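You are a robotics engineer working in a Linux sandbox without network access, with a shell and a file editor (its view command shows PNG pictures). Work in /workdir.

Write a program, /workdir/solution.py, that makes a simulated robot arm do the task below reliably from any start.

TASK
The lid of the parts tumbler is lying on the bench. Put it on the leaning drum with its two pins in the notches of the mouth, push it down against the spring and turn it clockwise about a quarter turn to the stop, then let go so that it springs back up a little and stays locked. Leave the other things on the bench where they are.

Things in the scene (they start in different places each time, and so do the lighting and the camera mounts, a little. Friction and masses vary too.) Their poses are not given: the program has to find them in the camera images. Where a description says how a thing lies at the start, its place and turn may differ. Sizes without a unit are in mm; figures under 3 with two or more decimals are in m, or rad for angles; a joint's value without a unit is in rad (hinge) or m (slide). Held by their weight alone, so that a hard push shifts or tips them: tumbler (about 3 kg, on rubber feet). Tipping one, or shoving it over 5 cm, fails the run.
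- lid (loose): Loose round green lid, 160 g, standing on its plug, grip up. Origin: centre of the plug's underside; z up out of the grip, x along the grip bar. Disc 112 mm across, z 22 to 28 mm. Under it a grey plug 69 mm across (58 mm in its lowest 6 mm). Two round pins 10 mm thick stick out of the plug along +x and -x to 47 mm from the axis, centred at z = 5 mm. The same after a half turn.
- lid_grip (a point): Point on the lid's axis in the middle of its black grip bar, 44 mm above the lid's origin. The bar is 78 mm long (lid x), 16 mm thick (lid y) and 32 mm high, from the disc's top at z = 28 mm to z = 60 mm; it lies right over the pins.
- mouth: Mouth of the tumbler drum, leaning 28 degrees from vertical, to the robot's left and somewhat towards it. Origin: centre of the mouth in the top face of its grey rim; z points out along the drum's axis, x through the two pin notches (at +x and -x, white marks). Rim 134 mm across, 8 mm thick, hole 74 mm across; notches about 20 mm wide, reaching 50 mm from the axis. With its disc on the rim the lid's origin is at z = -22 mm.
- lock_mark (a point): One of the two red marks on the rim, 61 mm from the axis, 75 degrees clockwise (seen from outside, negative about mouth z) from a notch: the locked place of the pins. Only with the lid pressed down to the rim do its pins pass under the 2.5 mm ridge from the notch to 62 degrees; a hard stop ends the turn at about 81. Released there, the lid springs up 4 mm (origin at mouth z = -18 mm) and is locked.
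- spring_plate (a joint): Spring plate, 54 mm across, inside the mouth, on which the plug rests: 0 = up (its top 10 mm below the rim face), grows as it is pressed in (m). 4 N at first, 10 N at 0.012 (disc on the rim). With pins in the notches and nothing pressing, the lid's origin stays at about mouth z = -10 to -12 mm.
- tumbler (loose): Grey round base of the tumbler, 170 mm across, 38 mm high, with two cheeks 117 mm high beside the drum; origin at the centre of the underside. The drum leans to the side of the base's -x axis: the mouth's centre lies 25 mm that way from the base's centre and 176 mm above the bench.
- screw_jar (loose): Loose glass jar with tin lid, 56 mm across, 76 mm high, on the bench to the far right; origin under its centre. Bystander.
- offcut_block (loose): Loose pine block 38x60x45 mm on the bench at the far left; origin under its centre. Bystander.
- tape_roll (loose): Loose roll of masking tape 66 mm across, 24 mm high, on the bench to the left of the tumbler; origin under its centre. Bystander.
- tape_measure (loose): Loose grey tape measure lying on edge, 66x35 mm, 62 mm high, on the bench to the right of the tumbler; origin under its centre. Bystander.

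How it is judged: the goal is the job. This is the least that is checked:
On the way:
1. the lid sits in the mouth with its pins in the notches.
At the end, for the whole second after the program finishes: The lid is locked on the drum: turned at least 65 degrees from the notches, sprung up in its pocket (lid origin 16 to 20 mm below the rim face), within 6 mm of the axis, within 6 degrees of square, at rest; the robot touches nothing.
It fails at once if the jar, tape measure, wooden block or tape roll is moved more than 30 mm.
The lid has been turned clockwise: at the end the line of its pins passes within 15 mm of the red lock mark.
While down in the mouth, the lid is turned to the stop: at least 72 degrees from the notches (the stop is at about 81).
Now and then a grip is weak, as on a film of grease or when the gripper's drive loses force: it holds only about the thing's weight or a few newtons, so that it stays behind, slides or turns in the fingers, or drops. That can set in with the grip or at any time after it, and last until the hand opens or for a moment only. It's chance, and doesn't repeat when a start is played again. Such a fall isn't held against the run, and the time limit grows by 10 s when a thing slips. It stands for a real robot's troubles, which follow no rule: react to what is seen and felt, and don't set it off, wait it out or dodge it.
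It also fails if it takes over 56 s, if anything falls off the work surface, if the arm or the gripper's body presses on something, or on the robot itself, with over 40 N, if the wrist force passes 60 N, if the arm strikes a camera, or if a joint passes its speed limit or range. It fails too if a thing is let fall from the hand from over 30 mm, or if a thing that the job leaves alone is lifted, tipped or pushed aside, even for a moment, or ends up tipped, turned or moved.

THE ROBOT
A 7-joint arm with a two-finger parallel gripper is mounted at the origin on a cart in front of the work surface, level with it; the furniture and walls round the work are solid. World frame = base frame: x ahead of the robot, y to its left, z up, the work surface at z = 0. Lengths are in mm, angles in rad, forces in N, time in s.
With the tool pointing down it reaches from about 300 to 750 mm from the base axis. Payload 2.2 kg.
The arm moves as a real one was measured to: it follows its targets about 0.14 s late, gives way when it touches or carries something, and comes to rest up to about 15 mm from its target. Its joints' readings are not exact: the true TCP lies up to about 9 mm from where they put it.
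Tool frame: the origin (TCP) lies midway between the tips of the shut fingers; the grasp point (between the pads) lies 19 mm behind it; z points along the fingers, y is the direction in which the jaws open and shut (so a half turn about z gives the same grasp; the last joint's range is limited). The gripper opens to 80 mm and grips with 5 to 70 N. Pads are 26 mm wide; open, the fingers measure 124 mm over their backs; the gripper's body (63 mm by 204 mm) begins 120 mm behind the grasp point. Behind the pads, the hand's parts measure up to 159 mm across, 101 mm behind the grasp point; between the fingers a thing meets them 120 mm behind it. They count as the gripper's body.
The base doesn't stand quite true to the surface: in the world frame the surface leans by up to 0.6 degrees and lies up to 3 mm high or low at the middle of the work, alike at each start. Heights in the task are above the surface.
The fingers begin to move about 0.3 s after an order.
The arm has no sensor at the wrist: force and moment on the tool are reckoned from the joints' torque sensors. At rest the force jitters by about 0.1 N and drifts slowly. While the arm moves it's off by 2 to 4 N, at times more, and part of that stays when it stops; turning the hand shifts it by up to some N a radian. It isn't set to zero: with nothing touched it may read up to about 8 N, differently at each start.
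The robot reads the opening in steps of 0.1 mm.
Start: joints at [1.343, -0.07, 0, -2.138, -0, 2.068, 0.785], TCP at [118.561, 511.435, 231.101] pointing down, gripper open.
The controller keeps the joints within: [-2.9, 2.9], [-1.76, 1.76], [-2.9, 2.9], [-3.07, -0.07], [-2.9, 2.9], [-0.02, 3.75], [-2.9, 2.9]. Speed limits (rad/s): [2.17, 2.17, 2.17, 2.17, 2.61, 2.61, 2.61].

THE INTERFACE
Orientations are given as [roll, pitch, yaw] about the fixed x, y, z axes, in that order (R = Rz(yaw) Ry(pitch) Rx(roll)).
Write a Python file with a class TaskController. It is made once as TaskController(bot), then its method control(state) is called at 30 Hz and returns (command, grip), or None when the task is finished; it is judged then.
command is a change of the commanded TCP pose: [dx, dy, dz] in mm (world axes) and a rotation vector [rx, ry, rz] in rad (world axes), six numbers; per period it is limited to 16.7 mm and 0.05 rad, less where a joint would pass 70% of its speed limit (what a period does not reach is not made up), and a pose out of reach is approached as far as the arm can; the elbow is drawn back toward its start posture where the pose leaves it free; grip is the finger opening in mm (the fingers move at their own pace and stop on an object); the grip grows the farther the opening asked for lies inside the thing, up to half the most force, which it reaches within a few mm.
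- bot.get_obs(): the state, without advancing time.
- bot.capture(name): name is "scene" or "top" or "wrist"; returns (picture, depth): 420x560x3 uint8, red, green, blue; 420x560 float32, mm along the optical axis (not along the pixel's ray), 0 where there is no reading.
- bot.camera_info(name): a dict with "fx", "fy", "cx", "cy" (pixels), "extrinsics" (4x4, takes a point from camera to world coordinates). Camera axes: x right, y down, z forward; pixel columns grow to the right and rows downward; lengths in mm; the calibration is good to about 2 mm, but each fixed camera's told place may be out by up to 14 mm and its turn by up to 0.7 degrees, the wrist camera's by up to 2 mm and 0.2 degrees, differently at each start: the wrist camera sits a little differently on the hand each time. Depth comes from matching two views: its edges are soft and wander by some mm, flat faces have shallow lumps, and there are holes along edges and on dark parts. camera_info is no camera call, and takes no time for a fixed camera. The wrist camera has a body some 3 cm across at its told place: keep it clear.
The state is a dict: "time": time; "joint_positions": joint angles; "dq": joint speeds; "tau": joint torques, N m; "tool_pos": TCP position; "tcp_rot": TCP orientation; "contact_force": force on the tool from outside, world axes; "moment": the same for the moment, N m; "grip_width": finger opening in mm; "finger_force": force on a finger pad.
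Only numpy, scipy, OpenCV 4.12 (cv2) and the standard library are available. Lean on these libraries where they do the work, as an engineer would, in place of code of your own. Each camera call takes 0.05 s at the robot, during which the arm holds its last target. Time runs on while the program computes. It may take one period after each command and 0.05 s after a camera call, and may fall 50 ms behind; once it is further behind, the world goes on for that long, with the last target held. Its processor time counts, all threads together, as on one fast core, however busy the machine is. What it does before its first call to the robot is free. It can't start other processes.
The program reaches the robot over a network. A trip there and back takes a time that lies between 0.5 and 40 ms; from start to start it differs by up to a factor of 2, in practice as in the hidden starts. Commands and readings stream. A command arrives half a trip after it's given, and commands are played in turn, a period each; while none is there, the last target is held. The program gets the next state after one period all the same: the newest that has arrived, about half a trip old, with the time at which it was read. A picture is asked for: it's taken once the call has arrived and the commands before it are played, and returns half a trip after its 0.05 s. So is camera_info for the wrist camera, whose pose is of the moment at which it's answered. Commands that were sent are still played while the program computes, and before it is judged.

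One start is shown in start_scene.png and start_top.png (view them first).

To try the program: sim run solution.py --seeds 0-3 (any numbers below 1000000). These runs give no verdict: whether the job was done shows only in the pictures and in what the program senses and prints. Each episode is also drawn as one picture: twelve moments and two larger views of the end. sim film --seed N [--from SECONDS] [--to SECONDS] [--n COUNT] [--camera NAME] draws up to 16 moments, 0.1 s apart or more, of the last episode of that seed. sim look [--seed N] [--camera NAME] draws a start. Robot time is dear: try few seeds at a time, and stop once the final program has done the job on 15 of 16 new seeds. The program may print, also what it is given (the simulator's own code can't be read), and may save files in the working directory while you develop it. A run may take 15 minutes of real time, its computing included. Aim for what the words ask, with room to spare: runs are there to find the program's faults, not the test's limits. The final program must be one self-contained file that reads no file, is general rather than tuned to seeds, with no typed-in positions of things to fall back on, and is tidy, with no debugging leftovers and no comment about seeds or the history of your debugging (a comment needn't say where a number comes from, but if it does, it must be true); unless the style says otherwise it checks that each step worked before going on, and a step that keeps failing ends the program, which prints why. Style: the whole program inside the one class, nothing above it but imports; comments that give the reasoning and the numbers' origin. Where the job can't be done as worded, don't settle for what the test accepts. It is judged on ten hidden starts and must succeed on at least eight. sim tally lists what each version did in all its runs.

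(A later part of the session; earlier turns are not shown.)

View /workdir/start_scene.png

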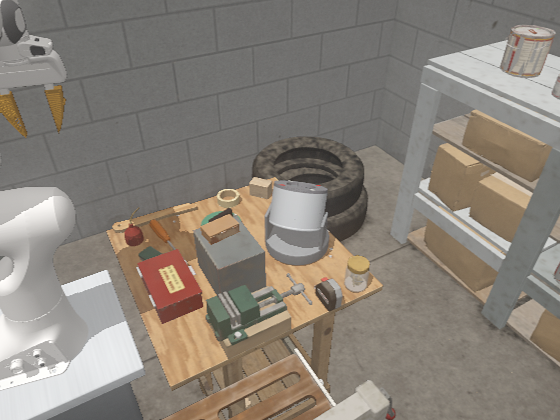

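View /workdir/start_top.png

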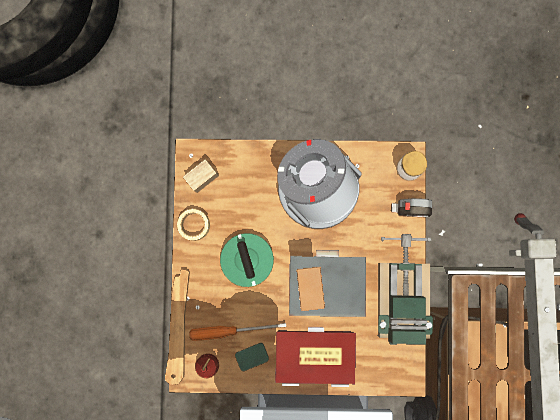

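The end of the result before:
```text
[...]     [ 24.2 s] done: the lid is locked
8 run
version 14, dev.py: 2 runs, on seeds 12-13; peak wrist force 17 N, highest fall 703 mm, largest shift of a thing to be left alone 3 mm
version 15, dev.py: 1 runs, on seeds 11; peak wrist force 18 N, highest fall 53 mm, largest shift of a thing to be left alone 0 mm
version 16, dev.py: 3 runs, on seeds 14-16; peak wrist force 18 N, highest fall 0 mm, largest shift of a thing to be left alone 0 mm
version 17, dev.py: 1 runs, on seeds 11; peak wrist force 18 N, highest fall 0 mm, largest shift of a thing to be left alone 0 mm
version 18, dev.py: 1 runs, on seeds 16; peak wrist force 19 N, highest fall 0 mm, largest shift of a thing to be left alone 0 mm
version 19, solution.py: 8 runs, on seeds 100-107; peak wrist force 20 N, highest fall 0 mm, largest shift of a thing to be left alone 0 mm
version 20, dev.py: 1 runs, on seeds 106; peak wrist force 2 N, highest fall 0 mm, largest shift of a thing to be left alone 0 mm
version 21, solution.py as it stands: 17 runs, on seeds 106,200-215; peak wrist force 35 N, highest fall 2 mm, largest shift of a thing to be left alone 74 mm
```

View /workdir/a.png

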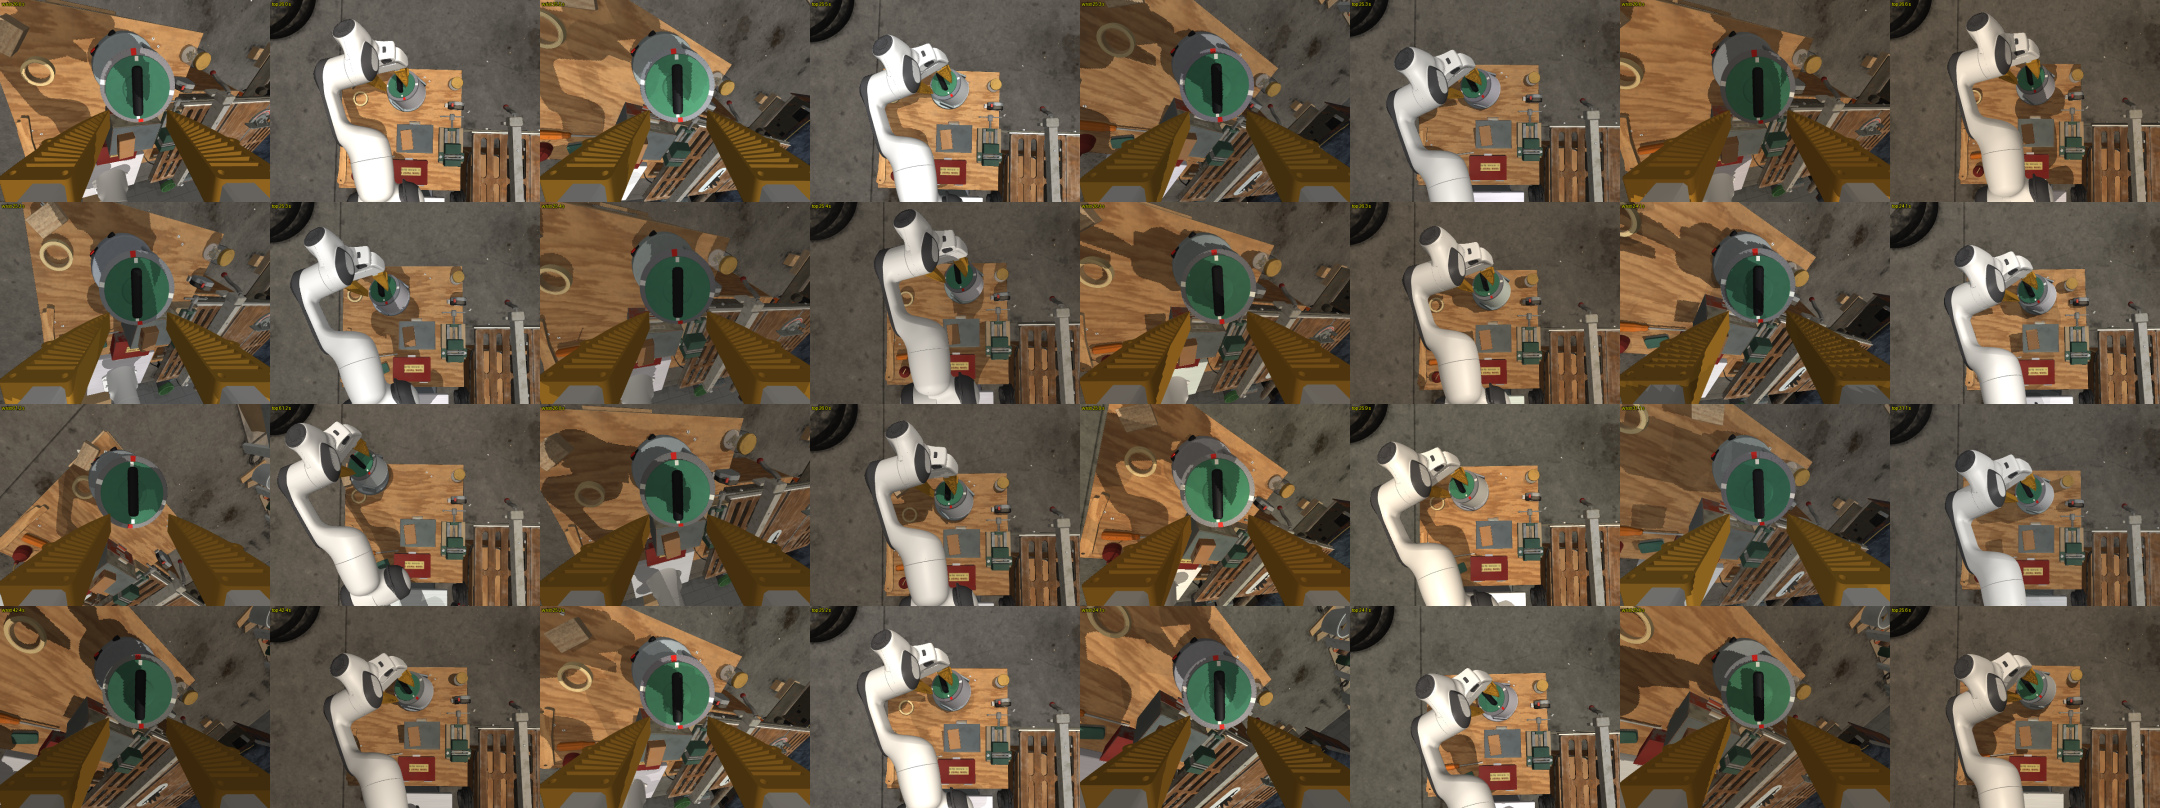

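```bash
cd /workdir; sim film --seed 208 --from 16 --to 28 --n 16 --camera wrist; (cat solution.py; echo "FAULT=None"; cat devtail.py; echo "TaskController.ATTEMPTS=2") > dev.py; sim run dev.py --seeds 208 | grep -v drawn; python3 v6.py $(ls data/r_* | tail -1) 12; ls -t pics | grep part
```

View /workdir/pics/part_1_208.png

View /workdir/a.png

```text
picture: /workdir/pics/part_1_208.png
seed 208: ran (31.72 s)
  peaks (forces smoothed over 0.04 s; joint_speed as a share of its limit): {'wrist_N': 34.48, 'joint_speed': 0.48}
  printed:
    [  9.2 s]   hold [-0.6 -0.2 31.8] n [ 0.1 -0. ] w 13.9 ff 35.0
    [  9.9 s]   hold [-0.5 -0.2 31.9] n [-0. -0.] w 13.9 ff 35.0
    [ 12.3 s]   hold [-0.3 -0.2 32. ] n [0. 0.] w 13.9 ff 35.0
    [ 13.4 s]   hold [-0.3 -0.2 32. ] n [-0.  0.] w 13.9 ff 35.0
    [ 16.1 s]   hold [-0.3 -0.2 31.9] n [0. 0.] w 13.9 ff 35.0
    [ 17.1 s]   hold [-0.3 -0.6 31.7] n [0.1 0.5] w 14.0 ff 35.0
    [ 20.9 s] the hand has turned 80.6 degrees
    [ 26.4 s]   hold [ 0.4 -0.3 31.3] n [-0.1  0. ] w 13.9 ff 35.0
    [ 27.0 s] the lid is caught on something
    [ 28.3 s] setting the lid down: the hand met 33 N
    [ 30.4 s] giving up: the lid is still not seen locked, for the reasons above
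    data/r_1799217440557842.pkl
1 run
part_1_208.png
part_0_11.png
```

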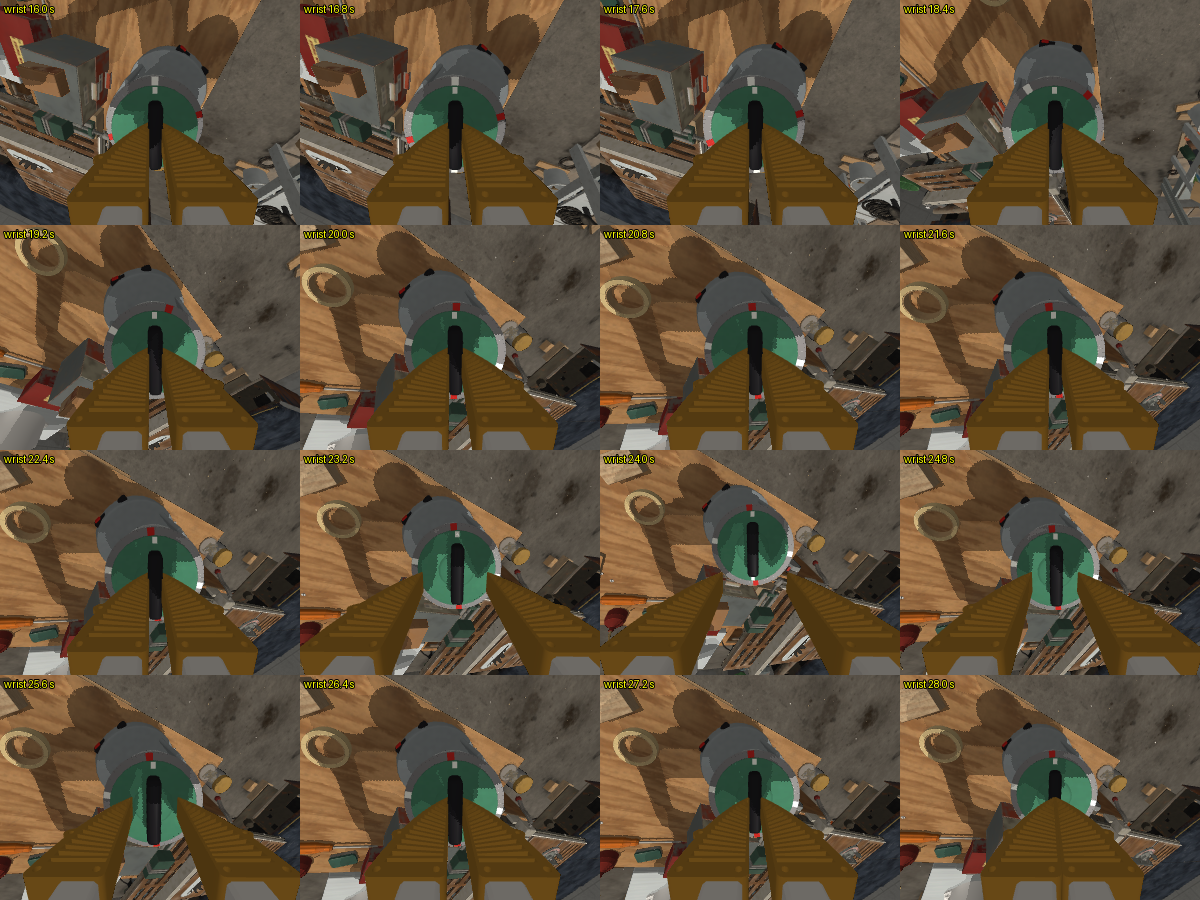

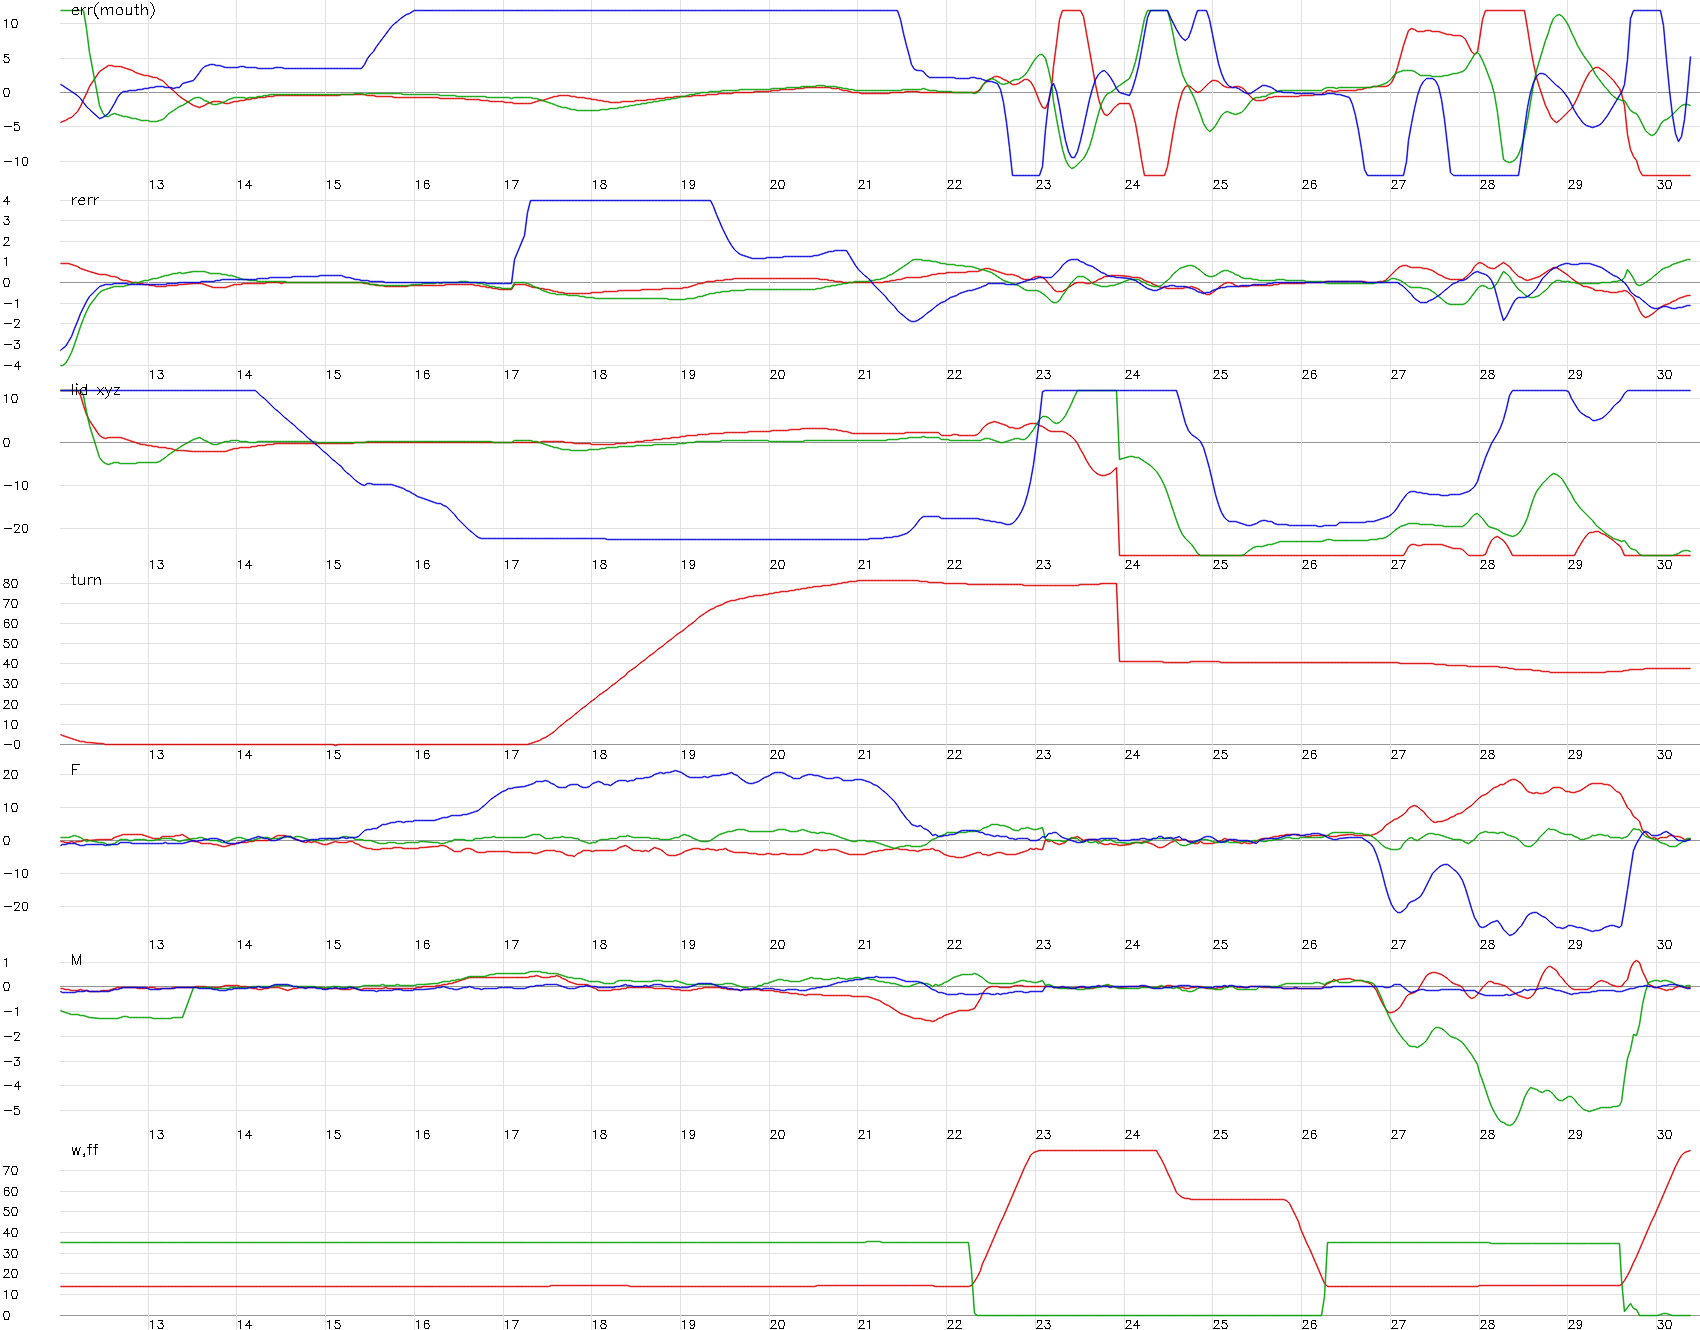

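```bash
cd /workdir; python3 - <<'E'
import pickle,glob,numpy as np
src=open('solution.py').read().replace("            if 25 < area < 200:\n","            if 25 < area < 200:\n                print('cand',[int(p.mean()) for p in pixels],area,known.mean(),np.median(view.points[pixels][known],axis=0))\n")
exec(src)
log,caps=pickle.load(open(sorted(glob.glob('data/r_*'))[-1],'rb'))
c=[c for c in caps if 23<c[4]['time']<25][0]
class B:
    def capture(s,n):return c[1],c[2]
    def camera_info(s,n):return c[3]
t=TaskController(B());t.mouth=log[400]['mouth'];t.follow_mouth(t.look('wrist'))
s=open('solution.py').read()
def rep(a,b):
    global s
    assert s.count(a)==1,a
    s=s.replace(a,b)
rep('''            if 25 < area < 200:
''','''            if 25 < area < 200 and known.mean() > 0.4:
''')
rep('''        for (pixels_a, a), (pixels_b, b) in itertools.combinations(marks, 2):
            if abs(np.linalg.norm(a - b) - 2 * self.MARK_RADIUS) > 15:
                continue
''','''
        def misfit(pair):
            return abs(np.linalg.norm(pair[0][1] - pair[1][1]) - 2 * self.MARK_RADIUS)

        for pair in sorted(itertools.combinations(marks, 2), key=misfit):
            if misfit(pair) > 15:
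                break
            (pixels_a, a), (pixels_b, b) = pair
''')
a=s.index("        The tumbler may have slid or turned");b=s.index("    # ----------------------------------------------------------------- motion")
s=s[:a]+'''        Turning the hand shifts the reading by up to about 6 mm, and the tumbler may have given
        a little; a result farther off than that is a bad fit and is ignored.
        """
        local = (view.points - self.mouth[:3, 3]) @ self.mouth[:3, :3]
        elsewhere = view.valid & ((np.abs(local[..., 2]) > 10)
                                  | (np.hypot(local[..., 0], local[..., 1]) > 80))
        view.red &= ~elsewhere
        view.valid &= ~elsewhere
        mouth = self.find_mouth(view)
        if mouth is not None:
            mouth = self.aligned(mouth, self.mouth[:3, 0])
            shift = np.linalg.inv(self.mouth) @ mouth
            if (np.linalg.norm(shift[:3, 3]) < 12 and shift[2, 2] > np.cos(np.radians(3))
                    and shift[0, 0] > np.cos(np.radians(10))):
                self.mouth = mouth

'''+s[b:]
rep('''            # The lid weighs 1.6 N and the tumbler 30 N.
            if self.force[2] < -16:
''','''            # The lid weighs 1.6 N and the tumbler 30 N. A caught lid is released where it is.
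            if self.force[2] < -14:
                self.hold = None
''')
rep('''            if reached < self.STOP_ANGLE - np.radians(4) or not free_loads:
                free_loads.append(load)
            elif np.any(load - np.median(free_loads, axis=0) > (0.35, 0.3)):
                break
            if reached > self.STOP_ANGLE + np.radians(4):
                break
''','''            near_stop = reached > self.STOP_ANGLE - np.radians(4)
            if not (near_stop and free_loads):
                free_loads.append(load)
            risen = np.any(load - np.median(free_loads, axis=0) > (0.35, 0.3))
            stuck = load[0] - start > 1.2 or turn - reached > np.radians(15)
            if (near_stop and (risen or stuck)) or reached > self.STOP_ANGLE + np.radians(4):
                break
''')
rep('''            if self.state["grip_width"] > self.BAR_THICKNESS + 3:''','''            if load[1] > self.BAR_THICKNESS + 3:''')
rep('''            if self.moment @ axis - start > 1.2 or turn - reached > np.radians(15):''','''            if stuck:''')
open('solution.py','w').write(s)
exec(s);t=TaskController(B());t.now=0;t.mouth=log[400]['mouth'];v=t.look('wrist');l=t.find_lid(v);t.is_locked(l);t.follow_mouth(v);print(t.is_locked(l))
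E
OMP_NUM_THREADS=1 OPENBLAS_NUM_THREADS=1 python3 t4.py; awk 'length>100' solution.py
```

```text
cand [104, 280] 91.23282 0.9645390070921985 [687.30286  65.21838 158.0341 ]
cand [225, 203] 197.80382 0.003937007874015748 [566.9588   81.92622 178.01355]
cand [249, 292] 86.5932 0.8380952380952381 [584.8072    14.340378 204.478   ]
[  0.0 s] lid at -18.0 mm, 0.6 mm off the axis, tilted 0.2 and turned 79.4 degrees
[  0.0 s] lid at -18.0 mm, 0.8 mm off the axis, tilted 0.1 and turned 79.4 degrees
True
plain   topM miss 5/29 err 1.5 1.0 | topL miss 0/31 err 0.0 0.9 | wristM miss 0/29 err 0.7 0.4 | wristL miss 0/59 err 0.0 0.2 | wristH miss 0/49 err 0.0 0.0 | wristMend miss 0/27 err 0.5 0.4 | topMend miss 0/3 err 1.9 0.8 |
haze.3  topM miss 5/29 err 1.3 0.9 | topL miss 0/31 err 0.3 1.3 | wristM miss 0/29 err 0.2 0.1 | wristL miss 0/59 err 2.1 1.2 | wristH miss 0/49 err 0.6 0.2 | wristMend miss 0/27 err 0.6 0.3 | topMend miss 0/3 err 2.1 0.7 |
haze.4  topM miss 5/29 err 1.3 0.9 | topL miss 1/31 err 0.2 2.9 | wristM miss 0/29 err 0.2 0.1 | wristL miss 1/59 err 2.1 3.5 | wristH miss 0/49 err 0.6 0.1 | wristMend miss 0/27 err 0.5 0.3 | topMend miss 0/3 err 2.1 0.8 |
warm    topM miss 5/29 err 1.3 1.0 | topL miss 0/31 err 0.2 1.1 | wristM miss 0/29 err 0.2 0.2 | wristL miss 0/59 err 2.4 0.4 | wristH miss 0/49 err 0.7 0.2 | wristMend miss 0/27 err 0.5 0.3 | topMend miss 0/3 err 2.1 0.8 |
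cool    topM miss 5/29 err 1.3 0.9 | topL miss 0/31 err 0.2 1.0 | wristM miss 0/29 err 0.6 0.3 | wristL miss 0/59 err 1.8 0.3 | wristH miss 0/49 err 0.3 0.2 | wristMend miss 0/27 err 0.5 0.3 | topMend miss 0/3 err 2.1 0.8 |
dark    topM miss 5/29 err 1.5 1.0 | topL miss 0/31 err 0.2 1.0 | wristM miss 0/29 err 0.7 0.4 | wristL miss 0/59 err 3.8 0.6 | wristH miss 0/49 err 0.7 0.2 | wristMend miss 0/27 err 0.5 0.3 | topMend miss 0/3 err 1.9 0.7 |
bright  topM miss 5/29 err 1.5 1.0 | topL miss 0/31 err 0.4 0.8 | wristM miss 0/29 err 0.7 0.4 | wristL miss 0/59 err 1.6 0.2 | wristH miss 0/49 err 0.3 0.2 | wristMend miss 0/27 err 0.5 0.3 | topMend miss 0/3 err 1.9 0.8 |
```

```bash
cd /workdir; python3 - <<'E'
s=open('solution.py').read()
a=s.index("        # The rim is 145 to 210 mm high");b=s.index("\n        def misfit(pair)")
s=s[:a]+'''        # The rim is 145 to 210 mm high; most other red things on the bench are lower.
        high = view.valid & (view.points[..., 2] > 110)
        red = view.red & (high | ~view.valid)
        _, labels, stats, centres = cv2.connectedComponentsWithStats(red.astype(np.uint8))
        marks = []
        for label in 1 + np.flatnonzero(stats[1:, cv2.CC_STAT_AREA] >= 6):
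            # On the rim's edge a mark may have no depth of its own, so its surroundings count.
            left, top, width, height, count = stats[label]
            box = np.s_[max(top - 2, 0):top + height + 2, max(left - 2, 0):left + width + 2]
            if high[box].mean() < 0.1:
                continue
            depth, pixel = (np.median(image[box][high[box]]) for image in (view.depth, view.pixel))
            if 25 < count * pixel ** 2 < 200:
                column, row = centres[label].round().astype(int)
                marks.append((np.nonzero(labels == label),
                              view.eye[:3, 3] + depth * view.rays[row, column]))
'''+s[b:]
s=s.replace("eye=eye, rays=rays, valid=depth > 0,","eye=eye, rays=rays, depth=depth, valid=depth > 0,")
open('solution.py','w').write(s)
E
OMP_NUM_THREADS=1 OPENBLAS_NUM_THREADS=1 python3 t4.py; awk 'length>100' solution.py
python3 - <<'E'
import pickle,glob,numpy as np,time
exec(open('solution.py').read().replace("                column, row =","                H.append(high[box].mean())\n                column, row =").replace("                return self.within_wrist_range(mouth)","                D.append(misfit(pair));return self.within_wrist_range(mouth)"))
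class B:
    def capture(s,n):return c[1],c[2]
    def camera_info(s,n):return c[3]
t=TaskController(B());H=[];D=[];T=[]
for f in glob.glob('data/r_*'):
    c=pickle.load(open(f,'rb'))[1][0];t0=time.time();t.find_mouth(t.look('top'));T+=[time.time()-t0]
print(np.sort(H)[:8],len(H),len(D),max(D),max(T))
log,caps=pickle.load(open(sorted(glob.glob('data/r_*'))[-1],'rb'));c=[c for c in caps if 23<c[4]['time']<25][0]
t.now=0;t.mouth=log[400]['mouth'];v=t.look('wrist');l=t.find_lid(v);t.follow_mouth(v);print(t.is_locked(l))
E
```

```text
plain   topM miss 0/29 err 1.4 1.0 | topL miss 0/31 err 0.0 0.9 | wristM miss 0/29 err 0.7 0.4 | wristL miss 0/59 err 0.0 0.2 | wristH miss 0/49 err 0.0 0.0 | wristMend miss 0/27 err 0.5 0.4 | topMend miss 0/3 err 1.7 1.0 |
haze.3  topM miss 0/29 err 1.3 0.9 | topL miss 0/31 err 0.3 1.3 | wristM miss 0/29 err 0.2 0.1 | wristL miss 0/59 err 2.1 1.2 | wristH miss 0/49 err 0.6 0.2 | wristMend miss 0/27 err 0.6 0.3 | topMend miss 0/3 err 1.6 0.9 |
haze.4  topM miss 0/29 err 1.3 0.9 | topL miss 1/31 err 0.2 2.9 | wristM miss 0/29 err 0.2 0.1 | wristL miss 1/59 err 2.1 3.5 | wristH miss 0/49 err 0.6 0.1 | wristMend miss 0/27 err 0.5 0.3 | topMend miss 0/3 err 1.6 1.0 |
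warm    topM miss 0/29 err 1.3 1.0 | topL miss 0/31 err 0.2 1.1 | wristM miss 0/29 err 0.1 0.1 | wristL miss 0/59 err 2.4 0.4 | wristH miss 0/49 err 0.7 0.2 | wristMend miss 0/27 err 0.5 0.3 | topMend miss 0/3 err 1.6 1.0 |
cool    topM miss 0/29 err 1.3 0.9 | topL miss 0/31 err 0.2 1.0 | wristM miss 0/29 err 0.6 0.3 | wristL miss 0/59 err 1.8 0.3 | wristH miss 0/49 err 0.3 0.2 | wristMend miss 0/27 err 0.5 0.3 | topMend miss 0/3 err 1.6 1.0 |
dark    topM miss 0/29 err 1.4 1.0 | topL miss 0/31 err 0.2 1.0 | wristM miss 0/29 err 0.7 0.4 | wristL miss 0/59 err 3.8 0.6 | wristH miss 0/49 err 0.7 0.2 | wristMend miss 0/27 err 0.5 0.3 | topMend miss 0/3 err 1.7 0.9 |
bright  topM miss 0/29 err 1.4 1.0 | topL miss 0/31 err 0.4 0.8 | wristM miss 0/29 err 0.7 0.4 | wristL miss 0/59 err 1.6 0.2 | wristH miss 0/49 err 0.3 0.2 | wristMend miss 0/27 err 0.5 0.3 | topMend miss 0/3 err 1.7 1.0 |
[0.38888889 0.38888889 0.4        0.4        0.41818182 0.52222222
 0.52525253 0.53      ] 64 32 4.037171958754513 0.04705214500427246
[  0.0 s] lid at -18.0 mm, 0.8 mm off the axis, tilted 0.1 and turned 79.4 degrees
True
```

```bash
cd /workdir; python3 - <<'E'
s=open('solution.py').read()
def rep(a,b):
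    global s
    assert s.count(a)==1,a
    s=s.replace(a,b)
rep('''A caught lid is released where it is.
            if self.force[2] < -14:
                self.hold = None
''','''Caught on the drum, it is released there.
            if self.force[2] < -15:
                self.in_mouth = self.seat(self.held_lid()).on_drum
''')
rep('''        # Resting on its pins or''','''        seat.on_drum = seat.off < 60 and seat.z > -40
        # Resting on its pins or''')
rep('''        on_drum = self.seat(guess).off < 60 and self.seat(guess).z > -40
        if on_drum:
''','''        if self.seat(guess).on_drum:
''')
open('solution.py','w').write(s)
E
awk 'length>100' solution.py; sim run solution.py --seeds 208 | grep -v drawn; sim run solution.py --seeds 300-307 | grep -v 'drawn\|printed'
```

```text
seed 208: ran (30.97 s)
  peaks (forces smoothed over 0.04 s; joint_speed as a share of its limit): {'wrist_N': 18.29, 'joint_speed': 0.48}
  printed:
    [  9.4 s] the grip has only 4 N
    [ 26.5 s] the hand has turned 82.8 degrees
    [ 29.6 s] lid at -18.0 mm, 0.7 mm off the axis, tilted 0.1 and turned 79.6 degrees
    [ 29.6 s] done: the lid is locked
1 run
seed 300: ran (26.47 s, 0.09 s of it while the program computed)
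  peaks (forces smoothed over 0.04 s; joint_speed as a share of its limit): {'wrist_N': 18.34, 'joint_speed': 0.48}
    [ 22.2 s] the hand has turned 79.5 degrees
    [ 25.1 s] lid at -18.0 mm, 0.6 mm off the axis, tilted 0.1 and turned 78.6 degrees
    [ 25.1 s] done: the lid is locked
seed 301: ran (23.74 s, 0.06 s of it while the program computed)
  peaks (forces smoothed over 0.04 s; joint_speed as a share of its limit): {'wrist_N': 16.25, 'joint_speed': 0.49}
    [ 19.1 s] the hand has turned 81.3 degrees
    [ 22.4 s] lid at -18.1 mm, 0.9 mm off the axis, tilted 0.1 and turned 79.5 degrees
    [ 22.4 s] done: the lid is locked
seed 302: ran (25.27 s, 0.06 s of it while the program computed)
  peaks (forces smoothed over 0.04 s; joint_speed as a share of its limit): {'wrist_N': 18.74, 'joint_speed': 0.43}
    [ 20.9 s] the hand has turned 81.6 degrees
    [ 23.9 s] lid at -18.0 mm, 1.6 mm off the axis, tilted 0.0 and turned 79.3 degrees
    [ 23.9 s] done: the lid is locked
seed 303: ran (24.67 s, 0.06 s of it while the program computed)
  peaks (forces smoothed over 0.04 s; joint_speed as a share of its limit): {'wrist_N': 18.83, 'joint_speed': 0.46}
    [ 20.3 s] the hand has turned 81.2 degrees
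    [ 23.3 s] lid at -18.1 mm, 0.9 mm off the axis, tilted 0.0 and turned 79.0 degrees
    [ 23.3 s] done: the lid is locked
seed 304: ran (25.17 s, 0.06 s of it while the program computed)
  peaks (forces smoothed over 0.04 s; joint_speed as a share of its limit): {'wrist_N': 18.2, 'joint_speed': 0.47}
    [ 20.8 s] the hand has turned 81.6 degrees
    [ 23.8 s] lid at -18.0 mm, 0.3 mm off the axis, tilted 0.1 and turned 79.6 degrees
    [ 23.8 s] done: the lid is locked
seed 305: ran (25.44 s, 0.05 s of it while the program computed)
  peaks (forces smoothed over 0.04 s; joint_speed as a share of its limit): {'wrist_N': 17.51, 'joint_speed': 0.51}
    [ 21.2 s] the hand has turned 82.0 degrees
    [ 24.1 s] lid at -18.0 mm, 1.1 mm off the axis, tilted 0.2 and turned 79.2 degrees
    [ 24.1 s] done: the lid is locked
seed 306: ran (25.43 s, 0.12 s of it while the program computed)
  peaks (forces smoothed over 0.04 s; joint_speed as a share of its limit): {'wrist_N': 20.39, 'joint_speed': 0.43}
    [ 20.6 s] the hand has turned 83.9 degrees
    [ 24.0 s] lid at -18.0 mm, 1.5 mm off the axis, tilted 0.1 and turned 79.0 degrees
    [ 24.0 s] done: the lid is locked
seed 307: ran (24.67 s, 0.07 s of it while the program computed)
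  peaks (forces smoothed over 0.04 s; joint_speed as a share of its limit): {'wrist_N': 18.57, 'joint_speed': 0.43}
    [ 20.0 s] the hand has turned 80.9 degrees
    [ 23.3 s] lid at -18.0 mm, 1.3 mm off the axis, tilted 0.1 and turned 78.9 degrees
    [ 23.3 s] done: the lid is locked
8 run
```

```bash
cd /workdir; sim run solution.py --seeds 308-315 | grep -v 'drawn\|printed'; sim tally | tail -3; python3 -c "
import cv2,glob,numpy as np
ims=[cv2.resize(cv2.imread(sorted(glob.glob('pics/film_*_%d.png'%s))[-1])[675:],None,fx=.45,fy=.45,interpolation=cv2.INTER_AREA) for s in range(300,316)]
cv2.imwrite('a.png',np.vstack([np.hstack(ims[k:k+4]) for k in range(0,16,4)]))"
```

View /workdir/a.png

```text
seed 308: ran (25.02 s, 0.1 s of it while the program computed)
  peaks (forces smoothed over 0.04 s; joint_speed as a share of its limit): {'wrist_N': 18.32, 'joint_speed': 0.44}
    [ 20.6 s] the hand has turned 81.4 degrees
    [ 23.6 s] lid at -18.0 mm, 0.4 mm off the axis, tilted 0.1 and turned 79.5 degrees
    [ 23.6 s] done: the lid is locked
seed 309: ran (25.14 s)
  peaks (forces smoothed over 0.04 s; joint_speed as a share of its limit): {'wrist_N': 18.57, 'joint_speed': 0.5}
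    [ 20.5 s] the hand has turned 81.8 degrees
    [ 23.8 s] lid at -18.0 mm, 0.8 mm off the axis, tilted 0.1 and turned 79.8 degrees
    [ 23.8 s] done: the lid is locked
seed 310: ran (25.72 s, 0.14 s of it while the program computed)
  peaks (forces smoothed over 0.04 s; joint_speed as a share of its limit): {'wrist_N': 18.27, 'joint_speed': 0.42}
    [ 21.1 s] the hand has turned 78.6 degrees
    [ 24.3 s] lid at -18.0 mm, 1.9 mm off the axis, tilted 0.2 and turned 77.5 degrees
    [ 24.3 s] done: the lid is locked
seed 311: ran (23.85 s, 0.05 s of it while the program computed)
  peaks (forces smoothed over 0.04 s; joint_speed as a share of its limit): {'wrist_N': 18.28, 'joint_speed': 0.45}
    [ 19.2 s] the hand has turned 77.8 degrees
    [ 22.4 s] lid at -18.0 mm, 0.3 mm off the axis, tilted 0.1 and turned 76.8 degrees
    [ 22.4 s] done: the lid is locked
seed 312: ran (26.22 s, 0.1 s of it while the program computed)
  peaks (forces smoothed over 0.04 s; joint_speed as a share of its limit): {'wrist_N': 18.96, 'joint_speed': 0.48}
    [ 21.9 s] the hand has turned 77.8 degrees
    [ 24.8 s] lid at -18.0 mm, 0.6 mm off the axis, tilted 0.0 and turned 77.0 degrees
    [ 24.8 s] done: the lid is locked
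seed 313: ran (31.07 s, 0.12 s of it while the program computed)
  peaks (forces smoothed over 0.04 s; joint_speed as a share of its limit): {'wrist_N': 18.18, 'joint_speed': 0.44}
    [  9.2 s] the grip has only 4 N
    [ 26.7 s] the hand has turned 83.0 degrees
    [ 29.7 s] lid at -18.1 mm, 0.8 mm off the axis, tilted 0.1 and turned 79.3 degrees
    [ 29.7 s] done: the lid is locked
seed 314: ran (25.31 s, 0.06 s of it while the program computed)
  peaks (forces smoothed over 0.04 s; joint_speed as a share of its limit): {'wrist_N': 19.55, 'joint_speed': 0.51}
    [ 20.8 s] the hand has turned 81.6 degrees
    [ 23.9 s] lid at -18.0 mm, 0.7 mm off the axis, tilted 0.0 and turned 79.5 degrees
    [ 23.9 s] done: the lid is locked
seed 315: ran (25.24 s, 0.06 s of it while the program computed)
  peaks (forces smoothed over 0.04 s; joint_speed as a share of its limit): {'wrist_N': 17.48, 'joint_speed': 0.42}
    [ 20.8 s] the hand has turned 81.6 degrees
    [ 23.9 s] lid at -18.0 mm, 1.8 mm off the axis, tilted 0.1 and turned 79.3 degrees
    [ 23.9 s] done: the lid is locked
8 run
version 21, solution.py: 17 runs, on seeds 106,200-215; peak wrist force 35 N, highest fall 2 mm, largest shift of a thing to be left alone 74 mm
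version 22, dev.py: 1 runs, on seeds 208; peak wrist force 34 N, highest fall 1 mm, largest shift of a thing to be left alone 0 mm
version 23, solution.py as it stands: 17 runs, on seeds 208,300-315; peak wrist force 20 N, highest fall 0 mm, largest shift of a thing to be left alone 0 mm
```

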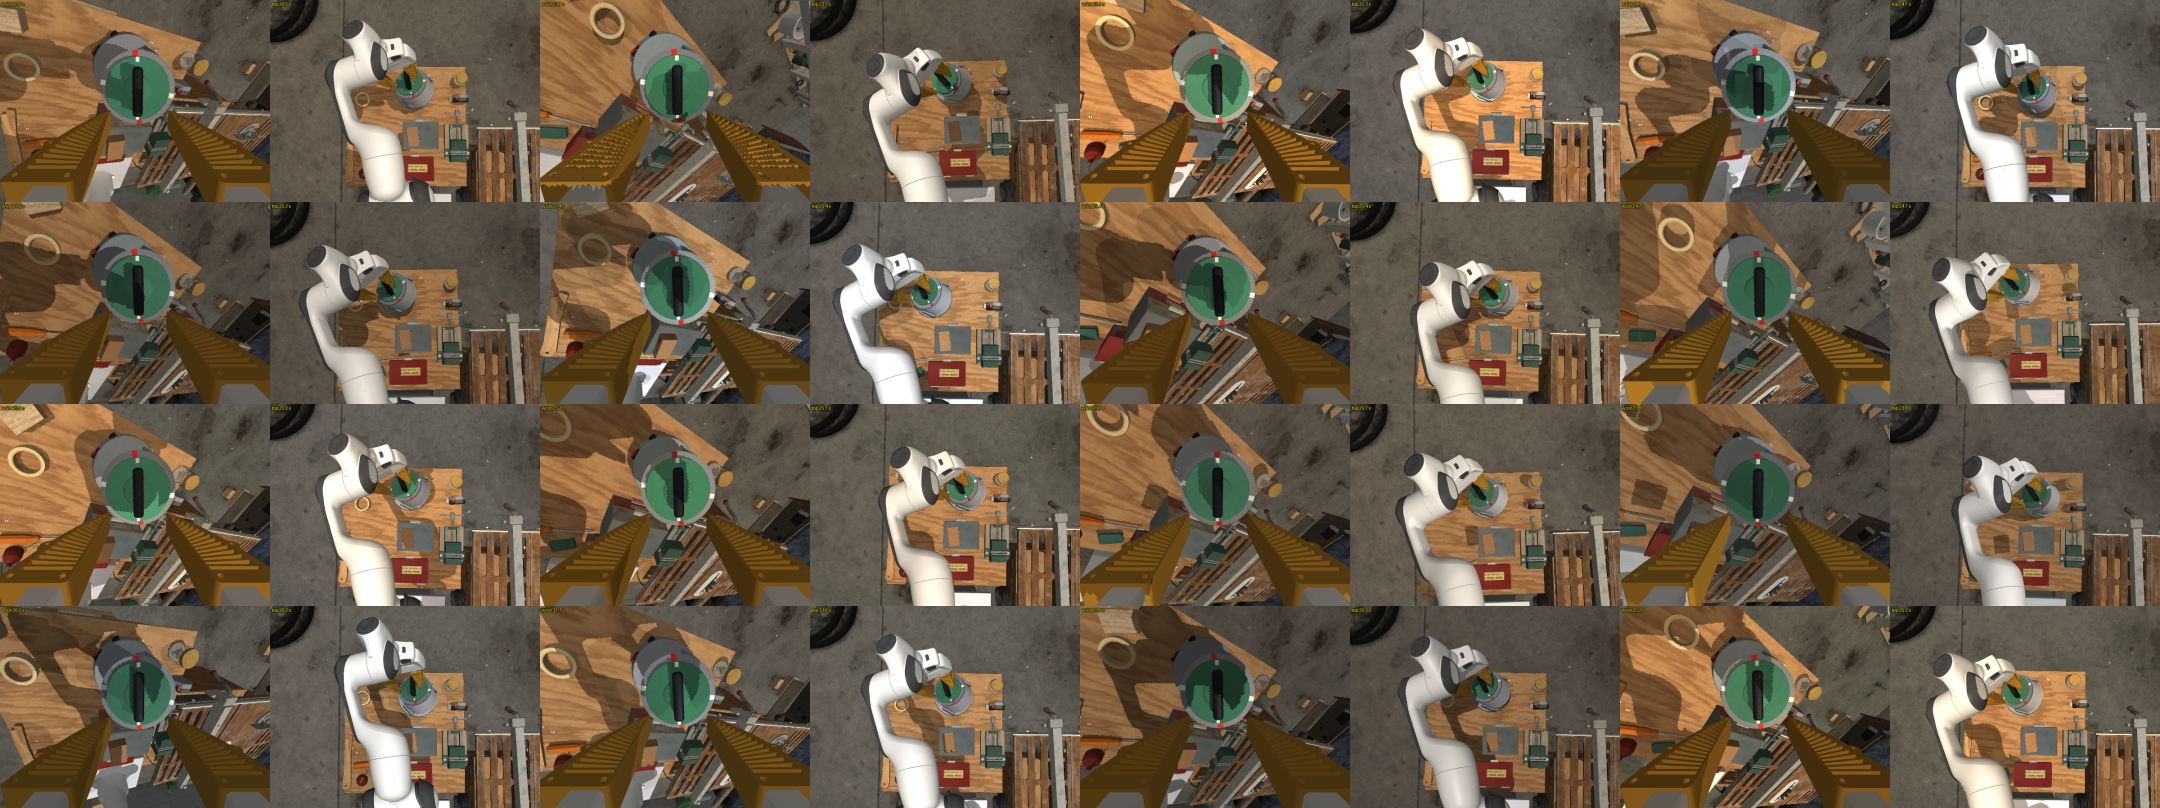

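```bash
cd /workdir; python3 - <<'E'
s=open('solution.py').read()
def rep(a,b):
    global s
    assert s.count(a)==1,a
    s=s.replace(a,b)
rep("near_stop = reached > self.STOP_ANGLE - np.radians(4)","near_stop = reached > self.STOP_ANGLE - np.radians(0.5)")
rep('''enough to spin the tumbler on its feet.
''','''enough to spin the tumbler on its feet. The moment's
        # reading also drifts as the hand turns, so a rise counts only where the stop is due.
''')
open('solution.py','w').write(s)
E
awk 'length>100' solution.py; sim run solution.py --seeds 311-312 | grep -v 'drawn\|printed'; sim run solution.py --seeds 400-407 | grep -v 'drawn\|printed'
```

```text
seed 311: ran (31.72 s)
  peaks (forces smoothed over 0.04 s; joint_speed as a share of its limit): {'wrist_N': 20.41, 'joint_speed': 0.45}
    [ 19.2 s] the lid sticks at 78 degrees
    [ 22.4 s] lid at -18.0 mm, 0.3 mm off the axis, tilted 0.1 and turned 76.8 degrees
    [ 27.3 s] the hand has turned 81.7 degrees
    [ 30.3 s] lid at -18.0 mm, 1.3 mm off the axis, tilted 0.0 and turned 79.6 degrees
    [ 30.3 s] done: the lid is locked
seed 312: ran (33.81 s, 0.05 s of it while the program computed)
  peaks (forces smoothed over 0.04 s; joint_speed as a share of its limit): {'wrist_N': 19.01, 'joint_speed': 0.48}
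    [ 21.9 s] the lid sticks at 78 degrees
    [ 24.8 s] lid at -18.0 mm, 0.0 mm off the axis, tilted 0.0 and turned 77.1 degrees
    [ 29.5 s] the hand has turned 81.1 degrees
    [ 32.4 s] lid at -18.0 mm, 1.0 mm off the axis, tilted 0.0 and turned 79.6 degrees
    [ 32.4 s] done: the lid is locked
2 run
seed 400: ran (25.54 s, 0.06 s of it while the program computed)
  peaks (forces smoothed over 0.04 s; joint_speed as a share of its limit): {'wrist_N': 18.51, 'joint_speed': 0.51}
    [ 21.3 s] the hand has turned 81.8 degrees
    [ 24.2 s] lid at -18.0 mm, 1.3 mm off the axis, tilted 0.1 and turned 79.5 degrees
    [ 24.2 s] done: the lid is locked
seed 401: ran (24.64 s, 0.06 s of it while the program computed)
  peaks (forces smoothed over 0.04 s; joint_speed as a share of its limit): {'wrist_N': 18.9, 'joint_speed': 0.49}
    [ 19.9 s] the hand has turned 82.3 degrees
    [ 23.3 s] lid at -18.0 mm, 0.8 mm off the axis, tilted 0.1 and turned 79.4 degrees
    [ 23.3 s] done: the lid is locked
seed 402: ran (24.93 s, 0.06 s of it while the program computed)
  peaks (forces smoothed over 0.04 s; joint_speed as a share of its limit): {'wrist_N': 18.64, 'joint_speed': 0.46}
    [ 20.6 s] the hand has turned 81.4 degrees
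    [ 23.6 s] lid at -18.0 mm, 0.2 mm off the axis, tilted 0.1 and turned 79.7 degrees
    [ 23.6 s] done: the lid is locked
seed 403: ran (24.87 s, 0.07 s of it while the program computed)
  peaks (forces smoothed over 0.04 s; joint_speed as a share of its limit): {'wrist_N': 18.22, 'joint_speed': 0.45}
    [ 20.2 s] the hand has turned 82.0 degrees
    [ 23.5 s] lid at -18.0 mm, 0.8 mm off the axis, tilted 0.0 and turned 79.6 degrees
    [ 23.5 s] done: the lid is locked
seed 404: ran (25.61 s, 0.05 s of it while the program computed)
  peaks (forces smoothed over 0.04 s; joint_speed as a share of its limit): {'wrist_N': 18.92, 'joint_speed': 0.46}
    [ 21.1 s] the hand has turned 82.2 degrees
    [ 24.2 s] lid at -18.0 mm, 0.3 mm off the axis, tilted 0.2 and turned 79.3 degrees
    [ 24.2 s] done: the lid is locked
seed 405: ran (25.87 s, 0.05 s of it while the program computed)
  peaks (forces smoothed over 0.04 s; joint_speed as a share of its limit): {'wrist_N': 18.15, 'joint_speed': 0.42}
    [ 21.2 s] the hand has turned 81.7 degrees
    [ 24.5 s] lid at -18.0 mm, 2.0 mm off the axis, tilted 0.1 and turned 79.3 degrees
    [ 24.5 s] done: the lid is locked
seed 406: ran (40.58 s, 0.1 s of it while the program computed)
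  peaks (forces smoothed over 0.04 s; joint_speed as a share of its limit): {'wrist_N': 18.2, 'joint_speed': 0.44}
    [  9.0 s] the grip has only 9 N
    [ 16.8 s] the grip has only 16 N
    [ 36.0 s] the hand has turned 83.8 degrees
    [ 39.1 s] lid at -18.0 mm, 0.6 mm off the axis, tilted 0.1 and turned 79.6 degrees
    [ 39.1 s] done: the lid is locked
seed 407: ran (24.77 s, 0.05 s of it while the program computed)
  peaks (forces smoothed over 0.04 s; joint_speed as a share of its limit): {'wrist_N': 17.92, 'joint_speed': 0.45}
    [ 20.2 s] the hand has turned 81.9 degrees
    [ 23.4 s] lid at -18.0 mm, 0.4 mm off the axis, tilted 0.0 and turned 79.3 degrees
    [ 23.4 s] done: the lid is locked
8 run
```

```bash
cd /workdir; sim run solution.py --seeds 408-415 | grep -v 'drawn\|printed'; sim tally | tail -2; python3 -c "
import cv2,glob,numpy as np
ims=[cv2.resize(cv2.imread(sorted(glob.glob('pics/film_*_%d.png'%s))[-1])[675:],None,fx=.45,fy=.45,interpolation=cv2.INTER_AREA) for s in range(400,416)]
cv2.imwrite('a.png',np.vstack([np.hstack(ims[k:k+4]) for k in range(0,16,4)]))"; grep -n -i 'seed\|open(\|pickle' solution.py
```

View /workdir/a.png

```text
seed 408: ran (27.18 s, 0.05 s of it while the program computed)
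  peaks (forces smoothed over 0.04 s; joint_speed as a share of its limit): {'wrist_N': 18.36, 'joint_speed': 0.49}
    [ 22.9 s] the hand has turned 81.8 degrees
    [ 25.8 s] lid at -18.1 mm, 0.3 mm off the axis, tilted 0.0 and turned 79.5 degrees
    [ 25.8 s] done: the lid is locked
seed 409: ran (30.35 s, 0.11 s of it while the program computed)
  peaks (forces smoothed over 0.04 s; joint_speed as a share of its limit): {'wrist_N': 19.55, 'joint_speed': 0.44}
    [  9.0 s] the grip has only 17 N
    [ 25.9 s] the hand has turned 83.5 degrees
    [ 28.9 s] lid at -18.0 mm, 1.7 mm off the axis, tilted 0.0 and turned 79.4 degrees
    [ 28.9 s] done: the lid is locked
seed 410: ran (26.78 s, 0.05 s of it while the program computed)
  peaks (forces smoothed over 0.04 s; joint_speed as a share of its limit): {'wrist_N': 19.71, 'joint_speed': 0.53}
    [ 22.3 s] the hand has turned 81.8 degrees
    [ 25.4 s] lid at -18.0 mm, 1.1 mm off the axis, tilted 0.1 and turned 79.7 degrees
    [ 25.4 s] done: the lid is locked
seed 411: ran (25.08 s, 0.06 s of it while the program computed)
  peaks (forces smoothed over 0.04 s; joint_speed as a share of its limit): {'wrist_N': 17.19, 'joint_speed': 0.45}
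    [ 20.4 s] the hand has turned 83.8 degrees
    [ 23.7 s] lid at -18.0 mm, 1.8 mm off the axis, tilted 0.1 and turned 78.9 degrees
    [ 23.7 s] done: the lid is locked
seed 412: ran (26.27 s, 0.05 s of it while the program computed)
  peaks (forces smoothed over 0.04 s; joint_speed as a share of its limit): {'wrist_N': 18.3, 'joint_speed': 0.6}
    [ 22.0 s] the hand has turned 81.8 degrees
    [ 24.9 s] lid at -18.0 mm, 0.5 mm off the axis, tilted 0.1 and turned 79.3 degrees
    [ 24.9 s] done: the lid is locked
seed 413: ran (25.39 s, 0.05 s of it while the program computed)
  peaks (forces smoothed over 0.04 s; joint_speed as a share of its limit): {'wrist_N': 17.19, 'joint_speed': 0.53}
    [ 21.1 s] the hand has turned 83.7 degrees
    [ 24.0 s] lid at -18.0 mm, 1.3 mm off the axis, tilted 0.1 and turned 78.2 degrees
    [ 24.0 s] done: the lid is locked
seed 414: ran (25.86 s, 0.07 s of it while the program computed)
  peaks (forces smoothed over 0.04 s; joint_speed as a share of its limit): {'wrist_N': 17.25, 'joint_speed': 0.5}
    [ 21.6 s] the hand has turned 81.4 degrees
    [ 24.5 s] lid at -18.0 mm, 0.9 mm off the axis, tilted 0.1 and turned 79.5 degrees
    [ 24.5 s] done: the lid is locked
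seed 415: ran (25.19 s, 0.07 s of it while the program computed)
  peaks (forces smoothed over 0.04 s; joint_speed as a share of its limit): {'wrist_N': 17.36, 'joint_speed': 0.45}
    [ 20.8 s] the hand has turned 81.6 degrees
    [ 23.8 s] lid at -18.0 mm, 0.4 mm off the axis, tilted 0.1 and turned 79.2 degrees
    [ 23.8 s] done: the lid is locked
8 run
version 23, solution.py: 17 runs, on seeds 208,300-315; peak wrist force 20 N, highest fall 0 mm, largest shift of a thing to be left alone 0 mm
version 24, solution.py as it stands: 18 runs, on seeds 311-312,400-415; peak wrist force 20 N, highest fall 0 mm, largest shift of a thing to be left alone 0 mm
```

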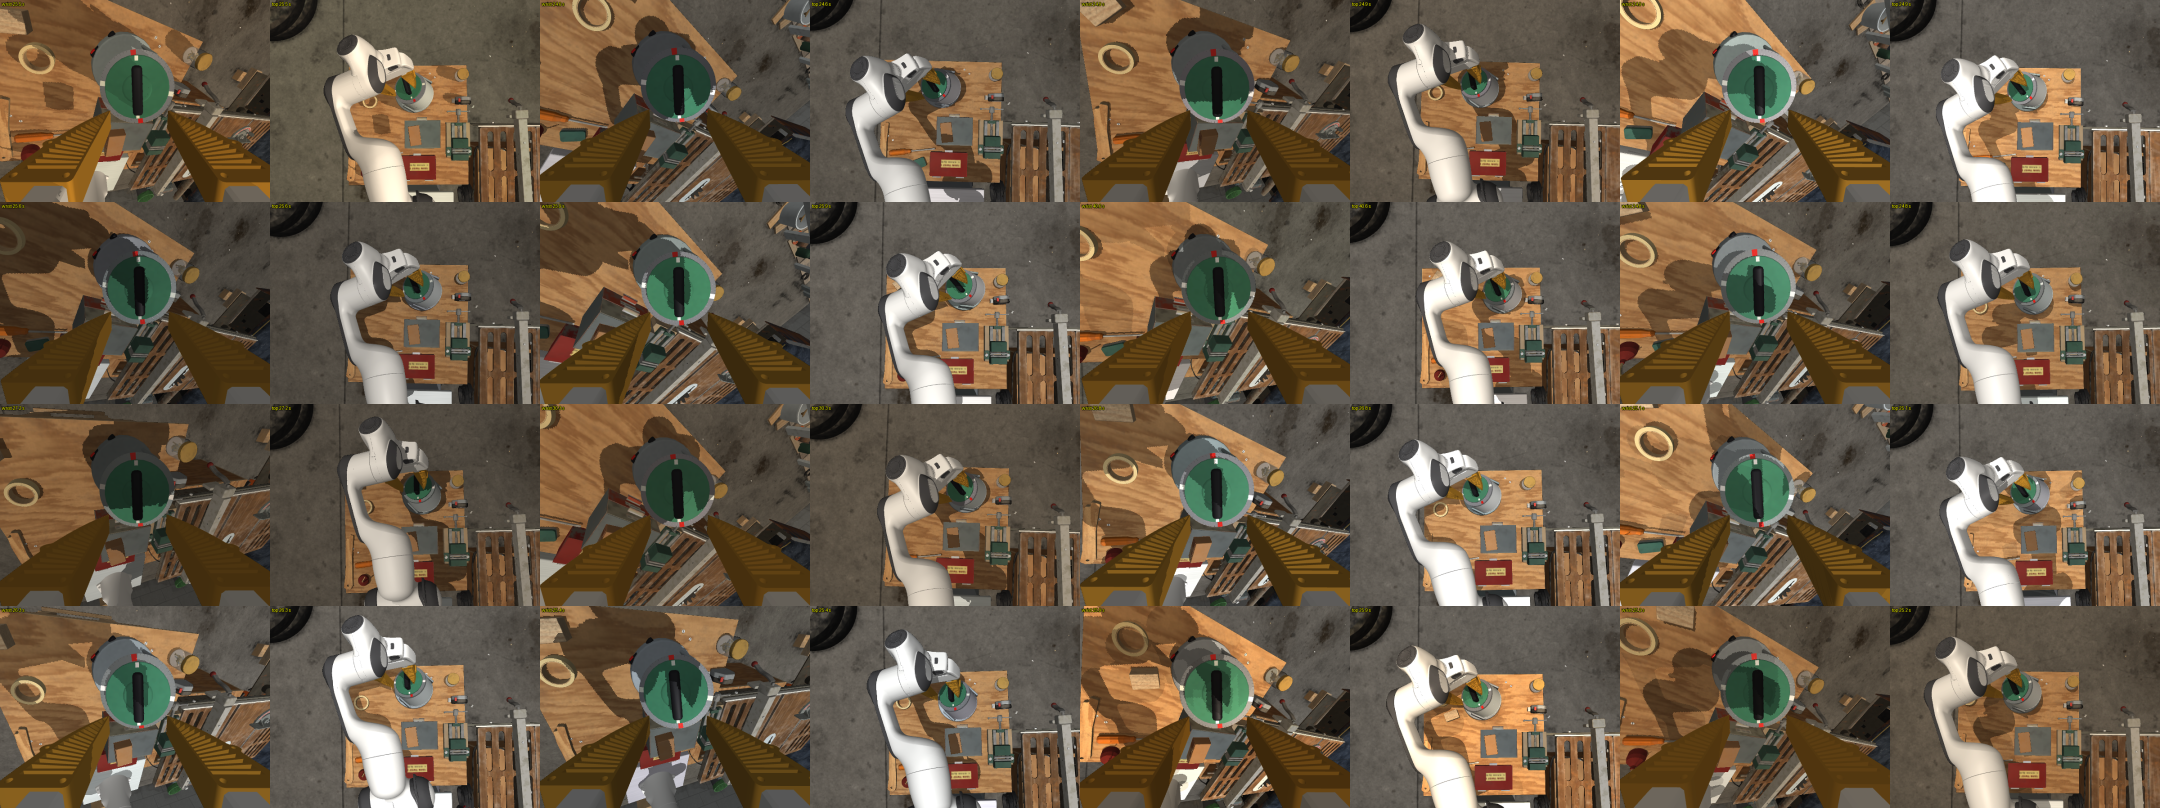

